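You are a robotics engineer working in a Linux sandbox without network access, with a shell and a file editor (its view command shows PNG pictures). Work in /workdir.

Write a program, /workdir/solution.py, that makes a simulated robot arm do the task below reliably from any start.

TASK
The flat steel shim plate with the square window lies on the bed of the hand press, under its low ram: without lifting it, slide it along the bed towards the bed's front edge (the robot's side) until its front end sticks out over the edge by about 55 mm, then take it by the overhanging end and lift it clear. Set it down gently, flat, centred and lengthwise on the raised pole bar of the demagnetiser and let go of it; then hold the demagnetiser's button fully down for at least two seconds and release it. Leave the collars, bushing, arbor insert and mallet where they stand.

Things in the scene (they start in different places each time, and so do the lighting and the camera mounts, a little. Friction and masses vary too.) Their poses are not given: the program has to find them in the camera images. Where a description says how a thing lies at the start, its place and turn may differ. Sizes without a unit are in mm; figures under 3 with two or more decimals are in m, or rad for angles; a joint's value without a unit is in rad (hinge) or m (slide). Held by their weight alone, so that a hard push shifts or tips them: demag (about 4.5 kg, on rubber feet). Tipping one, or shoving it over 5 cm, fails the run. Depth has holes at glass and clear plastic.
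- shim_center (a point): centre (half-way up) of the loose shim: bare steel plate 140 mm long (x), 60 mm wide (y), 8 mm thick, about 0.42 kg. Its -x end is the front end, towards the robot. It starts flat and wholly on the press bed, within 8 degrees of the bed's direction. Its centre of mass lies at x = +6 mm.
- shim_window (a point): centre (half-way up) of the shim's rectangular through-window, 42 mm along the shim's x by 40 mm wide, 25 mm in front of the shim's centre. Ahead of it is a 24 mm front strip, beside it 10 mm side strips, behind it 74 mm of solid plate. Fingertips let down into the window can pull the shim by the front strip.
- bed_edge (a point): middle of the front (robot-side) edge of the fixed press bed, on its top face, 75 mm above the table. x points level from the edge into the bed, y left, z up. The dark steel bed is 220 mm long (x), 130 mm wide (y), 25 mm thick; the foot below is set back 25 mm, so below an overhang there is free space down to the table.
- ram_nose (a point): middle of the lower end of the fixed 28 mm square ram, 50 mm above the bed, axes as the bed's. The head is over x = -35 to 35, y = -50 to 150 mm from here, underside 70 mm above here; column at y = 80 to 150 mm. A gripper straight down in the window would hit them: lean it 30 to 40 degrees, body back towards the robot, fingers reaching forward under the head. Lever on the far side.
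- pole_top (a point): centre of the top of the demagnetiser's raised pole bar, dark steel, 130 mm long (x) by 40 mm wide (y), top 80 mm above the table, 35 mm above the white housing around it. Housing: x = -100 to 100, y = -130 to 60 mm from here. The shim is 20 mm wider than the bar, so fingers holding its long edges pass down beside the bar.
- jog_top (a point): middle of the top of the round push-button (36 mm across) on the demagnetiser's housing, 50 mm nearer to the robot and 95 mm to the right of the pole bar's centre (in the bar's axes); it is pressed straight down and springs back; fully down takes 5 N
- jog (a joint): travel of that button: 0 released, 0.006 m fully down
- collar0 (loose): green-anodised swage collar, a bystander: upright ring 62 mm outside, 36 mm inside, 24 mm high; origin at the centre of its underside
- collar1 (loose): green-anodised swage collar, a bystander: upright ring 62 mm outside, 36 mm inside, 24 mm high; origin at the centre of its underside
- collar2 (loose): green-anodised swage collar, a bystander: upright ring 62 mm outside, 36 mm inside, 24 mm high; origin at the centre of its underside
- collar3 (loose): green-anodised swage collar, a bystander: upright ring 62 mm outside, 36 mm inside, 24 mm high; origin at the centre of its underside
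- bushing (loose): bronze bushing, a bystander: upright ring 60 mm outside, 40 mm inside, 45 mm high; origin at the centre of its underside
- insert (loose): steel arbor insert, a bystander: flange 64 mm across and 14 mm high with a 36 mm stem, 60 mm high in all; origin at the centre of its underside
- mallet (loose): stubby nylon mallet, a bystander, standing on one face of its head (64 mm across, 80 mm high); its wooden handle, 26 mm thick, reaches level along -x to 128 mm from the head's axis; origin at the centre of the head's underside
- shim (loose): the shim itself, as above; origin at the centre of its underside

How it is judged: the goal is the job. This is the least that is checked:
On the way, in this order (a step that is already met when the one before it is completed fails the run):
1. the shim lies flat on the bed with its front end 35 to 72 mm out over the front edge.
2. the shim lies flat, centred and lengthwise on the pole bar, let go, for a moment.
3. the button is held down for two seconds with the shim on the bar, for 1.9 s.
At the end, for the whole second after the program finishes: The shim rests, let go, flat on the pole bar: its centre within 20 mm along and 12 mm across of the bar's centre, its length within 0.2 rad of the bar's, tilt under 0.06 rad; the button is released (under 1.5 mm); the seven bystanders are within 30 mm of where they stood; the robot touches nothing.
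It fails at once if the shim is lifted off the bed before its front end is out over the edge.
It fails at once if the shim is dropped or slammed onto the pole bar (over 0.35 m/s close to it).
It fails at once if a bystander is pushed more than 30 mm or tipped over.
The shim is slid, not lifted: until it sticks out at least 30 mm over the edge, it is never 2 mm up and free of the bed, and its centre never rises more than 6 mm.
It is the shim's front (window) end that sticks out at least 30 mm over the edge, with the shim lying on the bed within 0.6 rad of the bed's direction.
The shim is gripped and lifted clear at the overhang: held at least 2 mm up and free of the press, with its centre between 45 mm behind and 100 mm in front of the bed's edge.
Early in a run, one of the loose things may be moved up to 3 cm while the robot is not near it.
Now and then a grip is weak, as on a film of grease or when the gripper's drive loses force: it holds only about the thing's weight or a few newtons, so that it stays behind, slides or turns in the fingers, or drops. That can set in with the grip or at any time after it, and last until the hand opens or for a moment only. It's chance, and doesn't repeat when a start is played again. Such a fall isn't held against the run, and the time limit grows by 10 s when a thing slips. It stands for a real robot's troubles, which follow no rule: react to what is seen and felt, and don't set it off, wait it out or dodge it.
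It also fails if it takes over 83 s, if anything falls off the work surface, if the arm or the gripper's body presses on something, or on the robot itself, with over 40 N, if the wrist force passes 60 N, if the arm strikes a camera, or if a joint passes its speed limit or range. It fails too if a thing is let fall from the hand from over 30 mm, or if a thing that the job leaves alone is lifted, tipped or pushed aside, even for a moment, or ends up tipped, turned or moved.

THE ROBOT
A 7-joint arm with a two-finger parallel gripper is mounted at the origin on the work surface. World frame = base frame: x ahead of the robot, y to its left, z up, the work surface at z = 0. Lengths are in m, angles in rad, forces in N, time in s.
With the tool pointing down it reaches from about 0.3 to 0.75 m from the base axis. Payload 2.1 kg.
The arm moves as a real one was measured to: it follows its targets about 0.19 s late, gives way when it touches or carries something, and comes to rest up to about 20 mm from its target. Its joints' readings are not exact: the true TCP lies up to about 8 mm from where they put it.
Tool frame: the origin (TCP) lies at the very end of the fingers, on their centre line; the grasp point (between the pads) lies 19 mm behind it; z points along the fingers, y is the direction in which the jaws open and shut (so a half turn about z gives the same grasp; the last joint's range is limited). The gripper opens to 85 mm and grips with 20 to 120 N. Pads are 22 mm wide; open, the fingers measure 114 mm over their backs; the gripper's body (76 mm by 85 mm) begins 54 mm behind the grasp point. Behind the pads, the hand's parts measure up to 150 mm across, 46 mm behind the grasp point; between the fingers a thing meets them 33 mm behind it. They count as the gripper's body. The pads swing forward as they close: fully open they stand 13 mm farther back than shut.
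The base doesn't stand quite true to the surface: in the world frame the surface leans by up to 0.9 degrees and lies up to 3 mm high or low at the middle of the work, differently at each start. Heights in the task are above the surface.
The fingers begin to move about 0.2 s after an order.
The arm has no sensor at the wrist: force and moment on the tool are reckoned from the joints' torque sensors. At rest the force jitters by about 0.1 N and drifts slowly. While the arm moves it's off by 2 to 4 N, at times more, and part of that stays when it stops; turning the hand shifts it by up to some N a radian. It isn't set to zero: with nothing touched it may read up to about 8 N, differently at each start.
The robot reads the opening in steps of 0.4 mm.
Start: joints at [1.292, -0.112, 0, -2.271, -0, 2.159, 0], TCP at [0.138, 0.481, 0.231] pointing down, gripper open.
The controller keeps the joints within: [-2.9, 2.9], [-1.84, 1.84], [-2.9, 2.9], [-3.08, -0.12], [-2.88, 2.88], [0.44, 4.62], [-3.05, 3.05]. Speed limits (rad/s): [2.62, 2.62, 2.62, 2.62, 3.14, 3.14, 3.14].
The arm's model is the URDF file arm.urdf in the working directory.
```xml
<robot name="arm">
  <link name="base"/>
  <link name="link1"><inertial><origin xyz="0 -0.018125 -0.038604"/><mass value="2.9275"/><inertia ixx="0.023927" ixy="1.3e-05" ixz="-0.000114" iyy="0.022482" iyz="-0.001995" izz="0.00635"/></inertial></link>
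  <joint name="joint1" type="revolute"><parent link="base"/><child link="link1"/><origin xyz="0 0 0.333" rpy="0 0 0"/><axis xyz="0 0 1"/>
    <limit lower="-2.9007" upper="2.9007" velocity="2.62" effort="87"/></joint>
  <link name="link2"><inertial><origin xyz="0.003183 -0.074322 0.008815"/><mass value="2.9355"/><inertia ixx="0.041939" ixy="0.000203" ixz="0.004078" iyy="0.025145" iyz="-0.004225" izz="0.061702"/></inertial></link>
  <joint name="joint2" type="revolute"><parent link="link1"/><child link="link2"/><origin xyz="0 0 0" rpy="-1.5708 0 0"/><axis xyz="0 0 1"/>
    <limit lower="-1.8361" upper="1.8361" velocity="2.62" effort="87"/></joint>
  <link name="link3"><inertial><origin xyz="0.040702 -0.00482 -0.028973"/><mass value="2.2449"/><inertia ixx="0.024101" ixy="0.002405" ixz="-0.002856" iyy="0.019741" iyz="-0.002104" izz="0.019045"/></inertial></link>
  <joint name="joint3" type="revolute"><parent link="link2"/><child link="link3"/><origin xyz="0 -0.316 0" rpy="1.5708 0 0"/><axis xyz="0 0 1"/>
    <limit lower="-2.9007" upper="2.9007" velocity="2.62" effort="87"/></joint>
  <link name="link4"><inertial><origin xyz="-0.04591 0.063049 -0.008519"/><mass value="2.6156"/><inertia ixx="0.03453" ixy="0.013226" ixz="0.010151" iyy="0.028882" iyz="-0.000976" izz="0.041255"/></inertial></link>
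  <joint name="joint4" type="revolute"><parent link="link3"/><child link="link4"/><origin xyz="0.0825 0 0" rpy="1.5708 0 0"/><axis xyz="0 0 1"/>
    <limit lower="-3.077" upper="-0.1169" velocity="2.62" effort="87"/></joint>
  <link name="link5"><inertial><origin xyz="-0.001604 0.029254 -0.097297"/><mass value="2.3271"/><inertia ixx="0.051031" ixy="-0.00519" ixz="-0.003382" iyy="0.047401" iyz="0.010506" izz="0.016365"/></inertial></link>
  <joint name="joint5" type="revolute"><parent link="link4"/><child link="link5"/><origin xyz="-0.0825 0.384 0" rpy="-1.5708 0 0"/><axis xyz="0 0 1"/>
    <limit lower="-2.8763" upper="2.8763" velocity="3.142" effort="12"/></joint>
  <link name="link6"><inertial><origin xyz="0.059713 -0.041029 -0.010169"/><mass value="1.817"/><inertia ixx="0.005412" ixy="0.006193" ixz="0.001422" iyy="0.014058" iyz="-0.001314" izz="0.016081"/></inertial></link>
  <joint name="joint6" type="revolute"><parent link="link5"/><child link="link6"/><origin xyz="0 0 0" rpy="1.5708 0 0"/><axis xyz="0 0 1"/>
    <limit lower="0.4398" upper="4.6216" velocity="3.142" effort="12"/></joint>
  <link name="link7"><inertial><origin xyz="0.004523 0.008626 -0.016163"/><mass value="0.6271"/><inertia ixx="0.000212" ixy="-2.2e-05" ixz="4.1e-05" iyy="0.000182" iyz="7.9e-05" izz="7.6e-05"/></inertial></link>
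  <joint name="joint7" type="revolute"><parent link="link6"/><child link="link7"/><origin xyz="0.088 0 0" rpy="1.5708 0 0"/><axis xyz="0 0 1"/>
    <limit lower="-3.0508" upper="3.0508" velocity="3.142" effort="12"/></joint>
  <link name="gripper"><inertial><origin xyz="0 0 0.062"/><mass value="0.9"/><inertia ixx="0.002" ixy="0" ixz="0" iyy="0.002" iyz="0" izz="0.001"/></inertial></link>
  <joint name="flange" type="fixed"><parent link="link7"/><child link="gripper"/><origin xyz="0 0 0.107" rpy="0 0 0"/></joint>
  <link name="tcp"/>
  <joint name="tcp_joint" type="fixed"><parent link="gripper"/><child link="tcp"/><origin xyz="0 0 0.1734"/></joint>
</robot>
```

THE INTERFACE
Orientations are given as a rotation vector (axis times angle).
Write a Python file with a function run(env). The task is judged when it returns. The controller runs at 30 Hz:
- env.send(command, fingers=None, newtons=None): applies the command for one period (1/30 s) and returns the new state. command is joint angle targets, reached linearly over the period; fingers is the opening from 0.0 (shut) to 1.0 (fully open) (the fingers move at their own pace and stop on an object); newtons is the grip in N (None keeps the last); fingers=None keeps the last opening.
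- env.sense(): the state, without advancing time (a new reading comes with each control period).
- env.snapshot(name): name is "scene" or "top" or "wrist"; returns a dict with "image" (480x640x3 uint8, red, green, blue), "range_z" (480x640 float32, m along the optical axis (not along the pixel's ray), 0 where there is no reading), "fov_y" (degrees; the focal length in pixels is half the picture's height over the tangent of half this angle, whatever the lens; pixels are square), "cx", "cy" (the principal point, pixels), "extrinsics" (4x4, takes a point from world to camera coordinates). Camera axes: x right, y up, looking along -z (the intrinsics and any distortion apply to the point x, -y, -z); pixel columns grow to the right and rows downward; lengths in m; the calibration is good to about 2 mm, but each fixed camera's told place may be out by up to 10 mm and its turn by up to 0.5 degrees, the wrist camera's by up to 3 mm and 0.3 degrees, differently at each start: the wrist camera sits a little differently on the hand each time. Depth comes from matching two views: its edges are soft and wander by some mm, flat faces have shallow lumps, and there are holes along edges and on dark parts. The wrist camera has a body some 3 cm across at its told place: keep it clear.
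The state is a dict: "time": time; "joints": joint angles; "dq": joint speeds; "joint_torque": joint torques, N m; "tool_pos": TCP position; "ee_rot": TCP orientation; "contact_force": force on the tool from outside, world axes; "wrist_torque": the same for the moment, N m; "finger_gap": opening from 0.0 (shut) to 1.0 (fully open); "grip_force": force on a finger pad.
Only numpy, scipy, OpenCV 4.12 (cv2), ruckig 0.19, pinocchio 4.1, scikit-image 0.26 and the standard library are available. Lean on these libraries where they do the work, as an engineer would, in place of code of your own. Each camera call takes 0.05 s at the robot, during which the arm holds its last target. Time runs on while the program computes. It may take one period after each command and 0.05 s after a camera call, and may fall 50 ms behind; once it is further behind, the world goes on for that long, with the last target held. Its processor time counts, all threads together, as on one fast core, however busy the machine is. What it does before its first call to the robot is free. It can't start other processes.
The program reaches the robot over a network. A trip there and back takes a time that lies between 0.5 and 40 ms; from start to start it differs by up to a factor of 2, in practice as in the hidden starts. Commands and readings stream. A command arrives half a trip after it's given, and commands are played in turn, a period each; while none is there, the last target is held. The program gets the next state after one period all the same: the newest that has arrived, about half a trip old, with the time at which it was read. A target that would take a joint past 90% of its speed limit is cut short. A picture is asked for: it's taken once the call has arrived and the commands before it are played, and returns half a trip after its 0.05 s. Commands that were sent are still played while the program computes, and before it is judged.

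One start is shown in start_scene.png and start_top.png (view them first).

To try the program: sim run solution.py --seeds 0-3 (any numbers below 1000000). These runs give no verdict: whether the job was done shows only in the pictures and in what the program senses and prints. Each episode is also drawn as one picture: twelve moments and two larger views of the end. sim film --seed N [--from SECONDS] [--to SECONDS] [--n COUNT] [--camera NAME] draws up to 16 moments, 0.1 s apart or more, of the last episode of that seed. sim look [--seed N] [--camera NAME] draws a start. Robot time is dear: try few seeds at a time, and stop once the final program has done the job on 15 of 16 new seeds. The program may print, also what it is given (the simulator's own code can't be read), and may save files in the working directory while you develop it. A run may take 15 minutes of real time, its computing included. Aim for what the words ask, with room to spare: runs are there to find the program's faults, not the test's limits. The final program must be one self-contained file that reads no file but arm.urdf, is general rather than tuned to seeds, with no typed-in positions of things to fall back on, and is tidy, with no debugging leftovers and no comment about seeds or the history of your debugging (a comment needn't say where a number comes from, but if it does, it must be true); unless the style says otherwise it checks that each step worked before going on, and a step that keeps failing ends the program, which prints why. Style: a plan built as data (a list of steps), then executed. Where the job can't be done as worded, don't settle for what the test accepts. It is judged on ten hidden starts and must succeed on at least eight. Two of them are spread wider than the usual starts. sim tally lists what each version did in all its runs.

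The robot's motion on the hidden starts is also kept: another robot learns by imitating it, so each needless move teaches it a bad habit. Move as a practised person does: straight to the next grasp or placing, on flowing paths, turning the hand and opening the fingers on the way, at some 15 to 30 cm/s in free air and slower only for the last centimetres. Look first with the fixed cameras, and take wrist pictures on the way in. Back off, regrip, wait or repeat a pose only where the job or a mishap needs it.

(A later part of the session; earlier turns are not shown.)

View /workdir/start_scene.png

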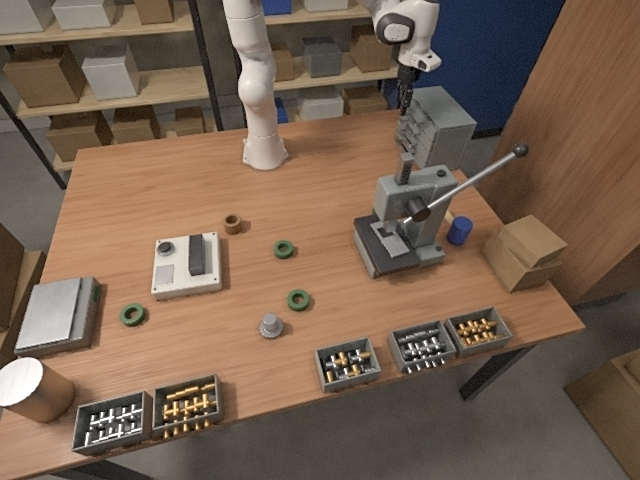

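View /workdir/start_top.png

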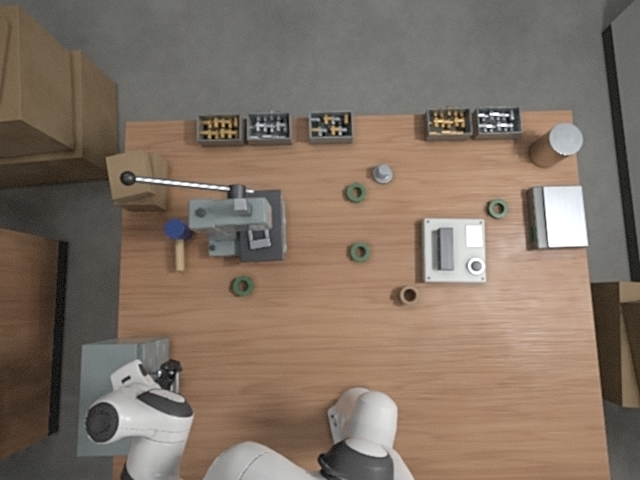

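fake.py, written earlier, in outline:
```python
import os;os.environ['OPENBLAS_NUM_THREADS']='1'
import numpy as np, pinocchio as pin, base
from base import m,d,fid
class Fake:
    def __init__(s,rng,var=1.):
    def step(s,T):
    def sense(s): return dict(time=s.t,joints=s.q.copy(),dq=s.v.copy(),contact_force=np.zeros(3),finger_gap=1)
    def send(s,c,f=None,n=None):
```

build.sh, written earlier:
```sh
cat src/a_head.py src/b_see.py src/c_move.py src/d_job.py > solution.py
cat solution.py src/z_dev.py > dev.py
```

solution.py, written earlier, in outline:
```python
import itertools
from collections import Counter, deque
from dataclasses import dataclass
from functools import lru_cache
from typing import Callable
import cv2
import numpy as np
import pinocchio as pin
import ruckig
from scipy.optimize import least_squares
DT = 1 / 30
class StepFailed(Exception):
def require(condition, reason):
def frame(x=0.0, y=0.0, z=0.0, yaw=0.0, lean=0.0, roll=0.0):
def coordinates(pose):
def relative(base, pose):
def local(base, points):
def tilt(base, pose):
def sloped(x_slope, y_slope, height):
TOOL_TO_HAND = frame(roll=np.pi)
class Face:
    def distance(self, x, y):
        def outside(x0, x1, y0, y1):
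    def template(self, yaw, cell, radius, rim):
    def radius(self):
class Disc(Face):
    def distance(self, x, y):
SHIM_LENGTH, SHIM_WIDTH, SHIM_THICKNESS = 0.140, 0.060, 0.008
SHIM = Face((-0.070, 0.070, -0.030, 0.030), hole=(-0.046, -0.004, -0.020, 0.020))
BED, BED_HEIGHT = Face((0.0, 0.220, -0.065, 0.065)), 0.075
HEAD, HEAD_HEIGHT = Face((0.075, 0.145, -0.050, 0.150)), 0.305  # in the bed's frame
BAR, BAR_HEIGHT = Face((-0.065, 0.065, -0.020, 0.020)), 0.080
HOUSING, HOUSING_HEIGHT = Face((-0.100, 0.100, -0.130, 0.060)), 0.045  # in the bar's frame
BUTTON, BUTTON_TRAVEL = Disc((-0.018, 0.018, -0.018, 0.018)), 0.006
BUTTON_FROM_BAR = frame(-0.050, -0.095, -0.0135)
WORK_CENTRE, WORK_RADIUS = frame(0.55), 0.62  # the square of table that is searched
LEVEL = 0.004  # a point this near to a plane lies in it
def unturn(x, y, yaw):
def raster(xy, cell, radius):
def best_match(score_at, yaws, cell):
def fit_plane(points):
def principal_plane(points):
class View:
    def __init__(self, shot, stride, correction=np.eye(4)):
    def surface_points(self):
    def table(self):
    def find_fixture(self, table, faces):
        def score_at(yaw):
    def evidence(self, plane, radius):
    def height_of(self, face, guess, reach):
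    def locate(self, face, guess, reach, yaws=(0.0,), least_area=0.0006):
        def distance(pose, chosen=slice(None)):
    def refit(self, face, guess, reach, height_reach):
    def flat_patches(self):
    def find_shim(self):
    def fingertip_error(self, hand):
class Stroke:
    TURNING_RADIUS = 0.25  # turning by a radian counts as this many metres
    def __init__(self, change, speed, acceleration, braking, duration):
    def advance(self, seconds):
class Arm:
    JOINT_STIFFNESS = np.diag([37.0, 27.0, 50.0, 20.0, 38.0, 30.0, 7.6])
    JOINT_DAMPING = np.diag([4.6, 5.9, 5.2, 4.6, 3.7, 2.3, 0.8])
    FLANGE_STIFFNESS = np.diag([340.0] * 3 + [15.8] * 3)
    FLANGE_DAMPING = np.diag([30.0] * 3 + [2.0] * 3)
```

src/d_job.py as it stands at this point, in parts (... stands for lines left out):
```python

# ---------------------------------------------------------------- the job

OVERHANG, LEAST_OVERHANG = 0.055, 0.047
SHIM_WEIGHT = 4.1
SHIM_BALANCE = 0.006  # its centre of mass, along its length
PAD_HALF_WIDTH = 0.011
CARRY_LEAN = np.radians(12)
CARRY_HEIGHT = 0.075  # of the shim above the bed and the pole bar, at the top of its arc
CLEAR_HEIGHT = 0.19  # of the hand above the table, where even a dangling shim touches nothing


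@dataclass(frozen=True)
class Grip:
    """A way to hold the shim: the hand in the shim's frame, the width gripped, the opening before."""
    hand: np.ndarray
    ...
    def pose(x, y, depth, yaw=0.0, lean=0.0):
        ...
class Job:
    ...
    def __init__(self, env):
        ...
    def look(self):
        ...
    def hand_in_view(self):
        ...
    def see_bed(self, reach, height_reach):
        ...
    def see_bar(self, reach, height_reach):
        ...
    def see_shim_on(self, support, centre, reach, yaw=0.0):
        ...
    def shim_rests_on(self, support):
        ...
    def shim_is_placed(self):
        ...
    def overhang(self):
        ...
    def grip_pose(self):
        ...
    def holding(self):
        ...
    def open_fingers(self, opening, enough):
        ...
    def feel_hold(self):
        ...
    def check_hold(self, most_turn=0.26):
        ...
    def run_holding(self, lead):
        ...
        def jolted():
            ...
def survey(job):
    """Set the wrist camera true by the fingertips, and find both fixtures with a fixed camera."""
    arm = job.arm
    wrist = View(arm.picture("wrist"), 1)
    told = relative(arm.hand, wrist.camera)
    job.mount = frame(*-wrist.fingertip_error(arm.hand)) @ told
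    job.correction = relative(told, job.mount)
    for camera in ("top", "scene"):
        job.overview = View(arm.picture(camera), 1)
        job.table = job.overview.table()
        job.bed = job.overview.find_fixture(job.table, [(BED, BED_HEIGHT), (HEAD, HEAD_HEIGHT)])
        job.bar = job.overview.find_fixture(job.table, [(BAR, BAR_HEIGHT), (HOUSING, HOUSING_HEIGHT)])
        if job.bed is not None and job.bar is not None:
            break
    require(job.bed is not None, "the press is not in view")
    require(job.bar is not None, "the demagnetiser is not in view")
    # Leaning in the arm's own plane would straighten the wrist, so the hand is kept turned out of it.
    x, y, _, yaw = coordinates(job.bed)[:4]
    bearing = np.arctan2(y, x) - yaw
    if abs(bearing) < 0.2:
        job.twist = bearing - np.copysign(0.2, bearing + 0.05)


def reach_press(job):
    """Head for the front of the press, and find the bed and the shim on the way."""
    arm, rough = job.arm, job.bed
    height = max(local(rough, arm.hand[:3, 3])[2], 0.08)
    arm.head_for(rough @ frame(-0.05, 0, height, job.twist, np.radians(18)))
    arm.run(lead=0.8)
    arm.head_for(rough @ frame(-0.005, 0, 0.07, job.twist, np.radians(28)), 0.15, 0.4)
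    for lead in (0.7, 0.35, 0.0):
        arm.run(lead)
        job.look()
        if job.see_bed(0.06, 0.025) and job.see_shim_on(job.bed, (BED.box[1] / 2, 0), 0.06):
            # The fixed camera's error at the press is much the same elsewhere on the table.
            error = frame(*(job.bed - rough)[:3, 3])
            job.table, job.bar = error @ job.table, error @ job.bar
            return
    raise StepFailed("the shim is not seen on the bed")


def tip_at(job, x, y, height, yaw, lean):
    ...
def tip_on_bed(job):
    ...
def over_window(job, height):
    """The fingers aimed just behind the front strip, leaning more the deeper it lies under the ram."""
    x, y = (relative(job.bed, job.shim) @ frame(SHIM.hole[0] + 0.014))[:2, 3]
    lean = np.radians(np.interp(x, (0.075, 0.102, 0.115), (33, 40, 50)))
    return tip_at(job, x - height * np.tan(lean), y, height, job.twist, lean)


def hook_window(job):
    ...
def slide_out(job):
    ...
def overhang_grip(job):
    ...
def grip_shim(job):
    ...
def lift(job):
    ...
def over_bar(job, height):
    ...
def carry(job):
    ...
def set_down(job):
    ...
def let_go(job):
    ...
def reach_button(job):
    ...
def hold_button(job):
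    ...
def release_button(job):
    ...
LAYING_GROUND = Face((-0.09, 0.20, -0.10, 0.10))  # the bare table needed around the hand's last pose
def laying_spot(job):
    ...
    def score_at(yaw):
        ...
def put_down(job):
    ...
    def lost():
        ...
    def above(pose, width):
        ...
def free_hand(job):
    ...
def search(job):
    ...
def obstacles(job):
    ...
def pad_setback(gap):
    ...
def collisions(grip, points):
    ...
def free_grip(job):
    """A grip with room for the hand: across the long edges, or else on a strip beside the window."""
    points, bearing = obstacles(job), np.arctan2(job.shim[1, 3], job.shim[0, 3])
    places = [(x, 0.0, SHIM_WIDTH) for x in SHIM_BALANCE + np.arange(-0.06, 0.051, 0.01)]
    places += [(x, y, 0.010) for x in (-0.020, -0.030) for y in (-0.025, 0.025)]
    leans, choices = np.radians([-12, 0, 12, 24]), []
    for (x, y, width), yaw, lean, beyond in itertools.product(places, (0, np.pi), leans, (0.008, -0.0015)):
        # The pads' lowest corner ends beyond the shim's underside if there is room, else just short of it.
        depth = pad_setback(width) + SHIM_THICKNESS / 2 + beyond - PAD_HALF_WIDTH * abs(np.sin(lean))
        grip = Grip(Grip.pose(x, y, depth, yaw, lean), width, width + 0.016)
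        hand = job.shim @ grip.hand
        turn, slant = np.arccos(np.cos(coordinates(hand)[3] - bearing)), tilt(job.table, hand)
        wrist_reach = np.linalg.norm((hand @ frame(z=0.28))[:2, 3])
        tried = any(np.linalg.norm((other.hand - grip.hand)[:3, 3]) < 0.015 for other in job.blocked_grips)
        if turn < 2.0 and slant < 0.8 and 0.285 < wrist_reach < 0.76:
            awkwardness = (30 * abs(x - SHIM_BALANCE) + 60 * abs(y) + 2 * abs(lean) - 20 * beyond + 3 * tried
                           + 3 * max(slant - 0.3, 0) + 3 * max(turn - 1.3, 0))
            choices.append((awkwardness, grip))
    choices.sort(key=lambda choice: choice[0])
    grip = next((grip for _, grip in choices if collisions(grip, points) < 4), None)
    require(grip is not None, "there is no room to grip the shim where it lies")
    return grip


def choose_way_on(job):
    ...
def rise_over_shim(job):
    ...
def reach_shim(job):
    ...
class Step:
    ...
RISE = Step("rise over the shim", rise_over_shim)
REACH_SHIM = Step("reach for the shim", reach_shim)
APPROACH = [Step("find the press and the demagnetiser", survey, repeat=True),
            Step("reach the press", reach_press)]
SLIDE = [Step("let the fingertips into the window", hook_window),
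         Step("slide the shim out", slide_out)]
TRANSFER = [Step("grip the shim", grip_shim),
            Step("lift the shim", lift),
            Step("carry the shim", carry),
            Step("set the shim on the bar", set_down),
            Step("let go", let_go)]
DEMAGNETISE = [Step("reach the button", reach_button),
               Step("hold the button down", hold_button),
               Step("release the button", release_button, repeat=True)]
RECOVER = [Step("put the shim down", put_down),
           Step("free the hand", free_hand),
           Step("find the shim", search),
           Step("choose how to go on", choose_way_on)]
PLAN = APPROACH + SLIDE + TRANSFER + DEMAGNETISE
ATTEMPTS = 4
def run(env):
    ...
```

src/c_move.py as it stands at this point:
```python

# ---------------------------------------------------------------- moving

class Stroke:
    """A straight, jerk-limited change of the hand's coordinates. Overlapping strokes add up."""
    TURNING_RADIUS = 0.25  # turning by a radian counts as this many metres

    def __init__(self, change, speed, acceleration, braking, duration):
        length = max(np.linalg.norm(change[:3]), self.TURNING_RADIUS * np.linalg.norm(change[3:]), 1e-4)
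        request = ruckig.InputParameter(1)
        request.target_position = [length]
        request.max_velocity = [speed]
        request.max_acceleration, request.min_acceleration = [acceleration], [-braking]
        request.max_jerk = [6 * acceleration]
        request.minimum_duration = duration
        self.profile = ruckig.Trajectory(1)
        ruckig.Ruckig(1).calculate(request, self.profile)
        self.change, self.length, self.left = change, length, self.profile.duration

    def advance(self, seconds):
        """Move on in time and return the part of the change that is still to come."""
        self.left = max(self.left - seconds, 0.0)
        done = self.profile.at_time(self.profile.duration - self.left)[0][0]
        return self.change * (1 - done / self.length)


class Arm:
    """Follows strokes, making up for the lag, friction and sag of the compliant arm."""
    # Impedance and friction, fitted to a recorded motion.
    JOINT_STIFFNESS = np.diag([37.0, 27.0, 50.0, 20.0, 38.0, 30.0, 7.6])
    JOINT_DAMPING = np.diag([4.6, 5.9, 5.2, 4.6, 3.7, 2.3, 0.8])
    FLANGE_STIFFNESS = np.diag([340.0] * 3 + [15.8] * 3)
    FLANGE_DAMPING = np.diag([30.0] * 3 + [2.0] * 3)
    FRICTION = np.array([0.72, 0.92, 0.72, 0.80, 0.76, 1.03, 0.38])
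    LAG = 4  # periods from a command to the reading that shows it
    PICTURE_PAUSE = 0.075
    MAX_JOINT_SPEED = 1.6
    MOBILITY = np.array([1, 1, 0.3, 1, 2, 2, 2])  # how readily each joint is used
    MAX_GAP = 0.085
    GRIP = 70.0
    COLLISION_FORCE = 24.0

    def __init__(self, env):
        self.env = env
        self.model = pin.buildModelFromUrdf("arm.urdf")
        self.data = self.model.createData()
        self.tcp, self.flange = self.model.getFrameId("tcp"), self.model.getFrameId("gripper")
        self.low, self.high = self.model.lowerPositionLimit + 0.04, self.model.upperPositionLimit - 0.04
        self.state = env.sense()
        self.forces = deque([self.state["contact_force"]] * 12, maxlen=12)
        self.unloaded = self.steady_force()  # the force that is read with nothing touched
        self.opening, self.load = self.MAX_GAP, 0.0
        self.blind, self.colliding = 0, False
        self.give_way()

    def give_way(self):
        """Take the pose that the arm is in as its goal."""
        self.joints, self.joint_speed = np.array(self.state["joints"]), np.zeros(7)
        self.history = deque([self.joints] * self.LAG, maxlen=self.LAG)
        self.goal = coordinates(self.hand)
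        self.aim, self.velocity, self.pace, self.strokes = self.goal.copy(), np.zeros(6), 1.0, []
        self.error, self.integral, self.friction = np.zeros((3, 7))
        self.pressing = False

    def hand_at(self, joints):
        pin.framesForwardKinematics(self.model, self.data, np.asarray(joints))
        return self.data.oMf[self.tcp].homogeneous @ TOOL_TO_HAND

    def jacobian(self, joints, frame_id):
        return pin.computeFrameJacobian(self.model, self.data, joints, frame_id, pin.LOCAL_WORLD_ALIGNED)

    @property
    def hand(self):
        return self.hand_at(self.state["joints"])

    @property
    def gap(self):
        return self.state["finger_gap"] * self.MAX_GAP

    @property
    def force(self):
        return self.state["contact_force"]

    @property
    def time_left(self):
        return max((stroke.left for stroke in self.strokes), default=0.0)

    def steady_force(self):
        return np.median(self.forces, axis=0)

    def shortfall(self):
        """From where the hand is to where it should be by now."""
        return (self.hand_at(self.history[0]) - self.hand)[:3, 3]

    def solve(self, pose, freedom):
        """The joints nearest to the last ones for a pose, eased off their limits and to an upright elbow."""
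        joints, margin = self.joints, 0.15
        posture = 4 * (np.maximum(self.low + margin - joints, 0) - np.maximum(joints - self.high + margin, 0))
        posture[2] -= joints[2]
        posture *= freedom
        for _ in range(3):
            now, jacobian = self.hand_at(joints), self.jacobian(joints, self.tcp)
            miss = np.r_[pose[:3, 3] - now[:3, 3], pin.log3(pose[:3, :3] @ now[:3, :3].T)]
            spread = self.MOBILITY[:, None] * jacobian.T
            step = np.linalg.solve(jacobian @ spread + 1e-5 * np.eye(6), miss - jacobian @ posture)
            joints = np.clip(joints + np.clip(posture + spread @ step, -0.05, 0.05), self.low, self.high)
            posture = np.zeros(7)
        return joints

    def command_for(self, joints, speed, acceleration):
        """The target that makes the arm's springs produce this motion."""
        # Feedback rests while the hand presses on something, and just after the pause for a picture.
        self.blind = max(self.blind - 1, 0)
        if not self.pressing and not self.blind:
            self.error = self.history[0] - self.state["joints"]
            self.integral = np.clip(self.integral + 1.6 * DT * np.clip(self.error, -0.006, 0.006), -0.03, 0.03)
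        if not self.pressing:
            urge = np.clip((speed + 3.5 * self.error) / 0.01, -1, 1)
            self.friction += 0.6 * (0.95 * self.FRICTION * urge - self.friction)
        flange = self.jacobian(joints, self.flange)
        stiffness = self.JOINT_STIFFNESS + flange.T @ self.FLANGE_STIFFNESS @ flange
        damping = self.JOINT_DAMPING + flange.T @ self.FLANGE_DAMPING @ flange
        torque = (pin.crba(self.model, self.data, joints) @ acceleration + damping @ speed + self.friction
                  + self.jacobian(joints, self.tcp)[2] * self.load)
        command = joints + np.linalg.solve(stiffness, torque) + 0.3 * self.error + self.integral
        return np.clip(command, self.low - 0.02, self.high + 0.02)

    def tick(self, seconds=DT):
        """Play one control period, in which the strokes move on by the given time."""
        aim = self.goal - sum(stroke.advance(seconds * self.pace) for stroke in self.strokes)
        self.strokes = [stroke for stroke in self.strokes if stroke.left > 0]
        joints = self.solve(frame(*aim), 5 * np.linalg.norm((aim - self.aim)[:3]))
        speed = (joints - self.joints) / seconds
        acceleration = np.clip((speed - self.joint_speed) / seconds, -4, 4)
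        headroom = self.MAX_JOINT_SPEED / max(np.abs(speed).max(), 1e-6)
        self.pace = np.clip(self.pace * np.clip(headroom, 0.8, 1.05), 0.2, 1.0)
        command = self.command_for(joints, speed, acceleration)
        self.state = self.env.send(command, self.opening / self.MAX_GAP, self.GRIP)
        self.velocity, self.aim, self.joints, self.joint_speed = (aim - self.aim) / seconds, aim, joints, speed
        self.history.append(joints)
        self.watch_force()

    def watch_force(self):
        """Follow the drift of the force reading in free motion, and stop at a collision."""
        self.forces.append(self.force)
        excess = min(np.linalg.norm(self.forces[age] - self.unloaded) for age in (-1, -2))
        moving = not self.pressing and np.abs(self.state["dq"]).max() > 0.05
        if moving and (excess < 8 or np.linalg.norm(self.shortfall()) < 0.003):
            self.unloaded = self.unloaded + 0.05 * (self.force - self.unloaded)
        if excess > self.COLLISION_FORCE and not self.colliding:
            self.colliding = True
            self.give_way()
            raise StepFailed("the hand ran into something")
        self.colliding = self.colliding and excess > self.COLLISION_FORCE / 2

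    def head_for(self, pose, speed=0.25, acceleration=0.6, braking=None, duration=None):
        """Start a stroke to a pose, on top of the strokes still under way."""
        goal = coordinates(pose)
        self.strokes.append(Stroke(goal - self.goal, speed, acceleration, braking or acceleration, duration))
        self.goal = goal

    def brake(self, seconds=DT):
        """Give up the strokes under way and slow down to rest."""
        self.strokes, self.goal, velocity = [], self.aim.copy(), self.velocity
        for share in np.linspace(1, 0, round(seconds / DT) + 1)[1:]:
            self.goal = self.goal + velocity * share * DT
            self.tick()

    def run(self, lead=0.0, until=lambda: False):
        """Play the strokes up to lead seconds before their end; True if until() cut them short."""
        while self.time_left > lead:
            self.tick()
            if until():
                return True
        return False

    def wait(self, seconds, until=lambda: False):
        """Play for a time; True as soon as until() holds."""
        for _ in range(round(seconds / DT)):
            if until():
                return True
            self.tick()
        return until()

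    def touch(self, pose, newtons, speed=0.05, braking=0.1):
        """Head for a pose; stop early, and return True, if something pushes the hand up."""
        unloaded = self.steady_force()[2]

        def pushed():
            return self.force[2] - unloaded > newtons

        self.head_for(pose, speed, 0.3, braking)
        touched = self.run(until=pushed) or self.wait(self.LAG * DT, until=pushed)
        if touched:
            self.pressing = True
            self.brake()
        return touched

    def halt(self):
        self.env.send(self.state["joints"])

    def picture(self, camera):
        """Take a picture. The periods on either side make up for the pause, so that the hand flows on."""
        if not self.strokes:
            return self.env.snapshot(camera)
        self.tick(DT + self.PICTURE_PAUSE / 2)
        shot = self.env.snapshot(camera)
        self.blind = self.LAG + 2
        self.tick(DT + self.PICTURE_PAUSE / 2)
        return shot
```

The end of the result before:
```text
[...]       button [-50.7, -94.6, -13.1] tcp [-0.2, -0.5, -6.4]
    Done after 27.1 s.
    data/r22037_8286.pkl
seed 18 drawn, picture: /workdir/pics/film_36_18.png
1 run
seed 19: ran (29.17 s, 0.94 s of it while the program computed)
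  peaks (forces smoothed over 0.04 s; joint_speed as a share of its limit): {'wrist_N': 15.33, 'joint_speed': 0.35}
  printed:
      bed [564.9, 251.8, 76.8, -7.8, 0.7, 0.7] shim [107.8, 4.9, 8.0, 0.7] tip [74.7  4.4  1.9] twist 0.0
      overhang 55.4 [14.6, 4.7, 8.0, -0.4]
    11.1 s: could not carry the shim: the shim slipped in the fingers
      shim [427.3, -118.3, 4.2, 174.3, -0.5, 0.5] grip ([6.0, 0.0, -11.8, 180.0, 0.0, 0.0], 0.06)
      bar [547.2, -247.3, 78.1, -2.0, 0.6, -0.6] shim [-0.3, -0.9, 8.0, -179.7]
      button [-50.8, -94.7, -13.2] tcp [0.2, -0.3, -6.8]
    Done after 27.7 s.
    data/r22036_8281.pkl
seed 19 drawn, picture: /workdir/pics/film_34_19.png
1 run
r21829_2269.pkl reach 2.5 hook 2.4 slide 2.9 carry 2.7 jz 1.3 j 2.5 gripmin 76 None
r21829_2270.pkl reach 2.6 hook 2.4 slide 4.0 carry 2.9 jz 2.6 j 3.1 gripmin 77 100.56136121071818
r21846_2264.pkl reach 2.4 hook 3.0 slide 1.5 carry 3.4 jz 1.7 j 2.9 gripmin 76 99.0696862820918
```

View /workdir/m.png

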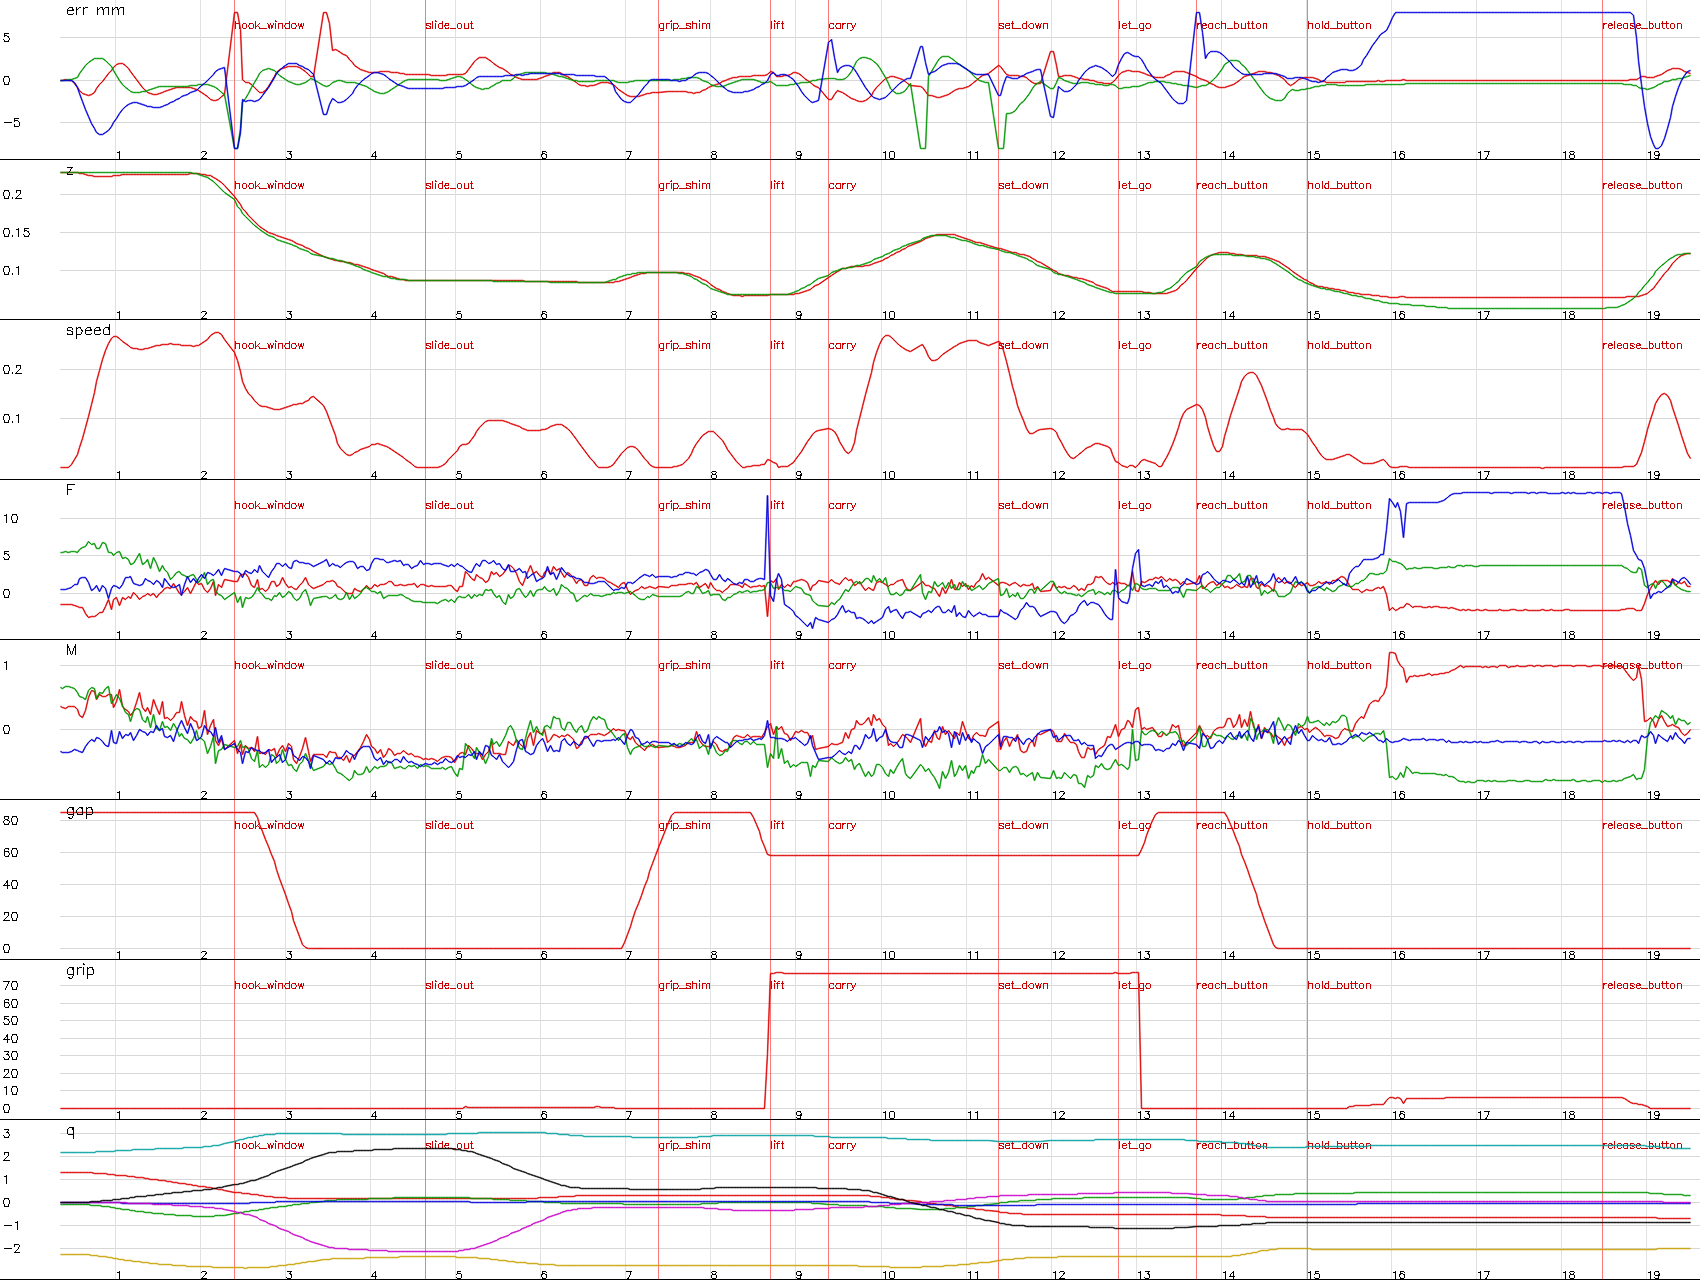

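```bash
cd /workdir; cat > t19.py <<'E'
from fake import *
from solution import *
import itertools
from multiprocessing import Pool
np.set_printoptions(precision=2,suppress=True,linewidth=170)
def trial(a):
    x,y,yaw,sx=a;rng=np.random.default_rng(abs(hash(a))%9999)
    env=Fake(rng);job=Job(env);arm=job.arm;L=[];tk=arm.tick
    def tick(*a): tk(*a);L.append([*env.q,(abs(env.v)/[2.62,2.62,2.62,2.62,3.14,3.14,3.14]).max(),np.linalg.norm(arm.hand_at(arm.joints)[:3,3]-arm.aim[:3])*1e3,tip_on_bed(job)[2]*1e3])
    arm.tick=tick;job.bed=frame(x,y,.075,yaw);job.shim=job.bed@frame(sx,0,.008);job.bar=frame(.44,-.2,.08,.1);b=np.arctan2(y,x)-yaw
    if abs(b)<.2: job.twist=b-np.copysign(.2,b+.05)
    r=np.radians
    arm.head_for(job.bed@frame(-.05,0,.154,job.twist,r(18)));arm.run(.8);arm.head_for(job.bed@frame(-.005,0,.07,job.twist,r(28)),.15,.4);arm.run(.7);arm.picture(0)
    arm.head_for(over_window(job,.026),.15,.35,duration=1.2);arm.run(.45);arm.picture(0);arm.touch(over_window(job,.0025),5);n=len(L)
    arm.head_for(tip_at(job,-.029,0,.003,0,CARRY_LEAN),.09,.2);arm.run(.1);m_=len(L)
    arm.head_for(job.bed@frame(-.02,0,.023,0,CARRY_LEAN),.1,.4);arm.run(.1)
    arm.head_for(job.bar@frame(-.03,0,.03,0,CARRY_LEAN));arm.run()
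    L=np.array(L);return [abs(L[:,2]).max(),L[:,3].min(),abs(L[:,4]).max(),abs(L[:,6]).max(),L[:,7].max(),L[:,8].max(),L[n:m_,9].min(),L[n:m_,9].max()]
G=list(itertools.product((.38,.42,.5,.62),(.04,.08,.14,.25,.42),(-.3,-.15,0,.12,.25),(.095,.13)))
with Pool(4) as P:o=np.array(P.map(trial,G))
print(o.min(0),o.max(0))
for g,r in zip(G,o):
    if r[0]>1 or r[2]>2.75 or r[3]>2.9 or r[4]>.85 or r[5]>2 or r[7]>6 or r[6]<-.5:print(g,r)
E
python t19.py
```

```text
[ 0.09 -3.05  0.52  0.8   0.26  0.   -5.08  1.65] [ 1.86 -2.68  2.63  2.73  1.78 86.95  2.73  5.33]
(0.38, 0.04, -0.3, 0.095) [ 0.18 -3.04  2.06  2.28  0.57 31.09  2.11  3.56]
(0.38, 0.04, -0.3, 0.13) [ 0.19 -3.04  2.29  2.53  0.59 31.11  1.78  3.38]
(0.38, 0.04, -0.15, 0.095) [ 0.18 -3.05  2.33  2.42  0.64 58.62  1.47  3.45]
(0.38, 0.04, -0.15, 0.13) [ 0.19 -3.05  2.55  2.68  0.61 58.72  2.2   3.13]
(0.38, 0.04, 0, 0.095) [ 0.19 -3.04  2.41  2.48  0.66 68.7   1.88  4.21]
(0.38, 0.04, 0, 0.13) [ 0.2  -3.04  2.61  2.72  0.64 68.8   1.35  4.21]
(0.38, 0.04, 0.12, 0.095) [ 0.21 -3.04  2.38  2.45  0.65 69.63  1.31  2.84]
(0.38, 0.04, 0.12, 0.13) [ 0.22 -3.04  2.55  2.67  0.65 69.73  1.66  4.11]
(0.38, 0.04, 0.25, 0.095) [ 1.25 -3.04  0.82  0.81  0.77 86.46  0.55  3.18]
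(0.38, 0.04, 0.25, 0.13) [ 1.19 -3.04  0.71  0.8   0.7  86.95  0.16  3.45]
(0.38, 0.08, -0.15, 0.095) [ 0.17 -3.04  2.12  2.3   0.59 27.58  1.73  3.33]
(0.38, 0.08, -0.15, 0.13) [ 0.18 -3.04  2.36  2.56  0.6  27.61  0.56  3.84]
(0.38, 0.08, 0, 0.095) [ 0.17 -3.05  2.41  2.47  0.64 52.99  2.3   3.16]
(0.38, 0.08, 0, 0.13) [ 0.18 -3.05  2.63  2.73  0.64 53.09  1.07  3.89]
(0.38, 0.08, 0.12, 0.095) [ 0.17 -3.05  2.39  2.46  0.64 55.34  1.5   2.77]
(0.38, 0.08, 0.12, 0.13) [ 0.18 -3.05  2.58  2.69  0.66 55.44  1.69  4.18]
(0.38, 0.08, 0.25, 0.095) [ 0.19 -3.05  2.34  2.42  0.63 56.26  0.9   4.3 ]
(0.38, 0.08, 0.25, 0.13) [ 0.2  -3.05  2.52  2.65  0.67 56.35  0.28  3.88]
(0.38, 0.14, 0.12, 0.095) [ 0.16 -3.04  2.29  2.36  0.62 13.9   1.77  2.98]
(0.38, 0.14, 0.12, 0.13) [ 0.18 -3.05  2.53  2.64  0.61 13.94  0.94  3.95]
(0.38, 0.14, 0.25, 0.095) [ 0.21 -3.05  2.32  2.38  0.65 19.61  0.83  3.2 ]
(0.38, 0.14, 0.25, 0.13) [ 0.25 -3.04  2.55  2.64  0.62 19.65  2.04  3.78]
(0.42, 0.04, 0.25, 0.095) [ 1.84 -3.02  1.07  1.07  1.78  1.06 -5.08  1.65]
(0.42, 0.04, 0.25, 0.13) [ 1.86 -3.02  1.87  2.61  0.75  3.81  0.73  5.33]
(0.42, 0.08, 0, 0.095) [ 0.13 -3.    2.27  2.31  0.64  0.   -0.71  3.02]
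(0.42, 0.08, 0.25, 0.095) [ 1.84 -3.01  1.46  1.53  0.76  0.03 -0.15  2.48]
(0.42, 0.08, 0.25, 0.13) [ 1.85 -3.01  1.81  2.61  0.72  5.51  1.23  3.28]
```

```bash
cd /workdir; python - <<'E'
s=open('src/d_job.py').read()
s=s.replace("""    bearing = np.arctan2(y, x) - yaw
    if abs(bearing) < 0.2:
        job.twist = bearing - np.copysign(0.2, bearing + 0.05)
""","""    job.twist = np.clip(np.arctan2(y, x) - yaw - 0.2, -0.4, 0.0)


def in_front_of_bed(job, x, height, lean):
    \"\"\"A pose on the way in, leaning less if the wrist would come too near to the robot's base.\"\"\"
    point = job.bed @ frame(x, 0, height, job.twist)
    most = (np.linalg.norm(point[:2, 3]) - WRIST_REACH[0] - 0.03) / WRIST_LENGTH
    return point @ frame(lean=min(np.radians(lean), most))
""")
s=s.replace("arm.head_for(rough @ frame(-0.05, 0, height, job.twist, np.radians(18)))","arm.head_for(in_front_of_bed(job, -0.05, height, 18))")
s=s.replace("arm.head_for(rough @ frame(-0.005, 0, 0.07, job.twist, np.radians(28)), 0.15, 0.4)","arm.head_for(in_front_of_bed(job, -0.005, 0.07, 28), 0.15, 0.4)")
s=s.replace("PAD_HALF_WIDTH = 0.011\n","PAD_HALF_WIDTH = 0.011\nWRIST_LENGTH = 0.28  # from the TCP back to the wrist\nWRIST_REACH = 0.285, 0.76  # the least and the most from the base's axis\n")
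s=s.replace("frame(z=0.28))","frame(z=WRIST_LENGTH))").replace("0.285 < wrist_reach < 0.76","WRIST_REACH[0] < wrist_reach < WRIST_REACH[1]")
s=s.replace("""(33, 40, 50)))
    return tip_at(job, x - height * np.tan(lean), y, height, job.twist, lean)""","""(33, 40, 50))) + 0.2 * abs(job.twist)
    return tip_at(job, x, y, 0, job.twist, lean) @ frame(z=height / np.cos(lean))""")
open('src/d_job.py','w').write(s)
s=open('src/c_move.py').read()
s=s.replace("""        speed = (joints - self.joints) / seconds
        acceleration = np.clip((speed - self.joint_speed) / seconds, -4, 4)
        headroom = self.MAX_JOINT_SPEED / max(np.abs(speed).max(), 1e-6)
        self.pace = np.clip(self.pace * np.clip(headroom, 0.8, 1.05), 0.2, 1.0)
""","""        # The strokes slow down for a joint that runs fast, and no joint may run a quarter faster still.
        headroom = self.JOINT_SPEED * seconds / max(np.abs(joints - self.joints).max(), 1e-9)
        self.pace = np.clip(self.pace * np.clip(headroom, 0.8, 1.05), 0.2, 1.0)
        speed = (joints - self.joints) / seconds * min(1.0, 1.25 * headroom)
        joints = self.joints + speed * seconds
        acceleration = np.clip((speed - self.joint_speed) / seconds, -4, 4)
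""").replace("MAX_JOINT_SPEED = 1.6","JOINT_SPEED = 1.6")
open('src/c_move.py','w').write(s)
s=open('t19.py').read()
s=s.replace("if abs(b)<.2: job.twist=b-np.copysign(.2,b+.05)","job.twist=np.clip(b-.2,-.4,0)").replace("job.bed@frame(-.05,0,.154,job.twist,r(18))","in_front_of_bed(job,-.05,.154,18)").replace("job.bed@frame(-.005,0,.07,job.twist,r(28))","in_front_of_bed(job,-.005,.07,28)")
open('t19.py','w').write(s)
E
sh build.sh; python t19.py
```

```text
[ 0.09 -3.02  0.52  0.83  0.26  0.   -0.68  1.94] [ 0.46 -2.68  2.68  2.76  0.84  3.25  2.77  4.91]
(0.42, 0.04, 0.25, 0.13) [ 0.46 -2.93  2.57  2.69  0.84  3.25  0.84  4.08]
(0.42, 0.08, 0, 0.095) [ 0.13 -2.93  2.29  2.33  0.64  0.   -0.68  3.  ]
(0.62, 0.08, 0.25, 0.13) [ 0.25 -2.68  1.91  2.07  0.65  0.   -0.68  2.64]
```

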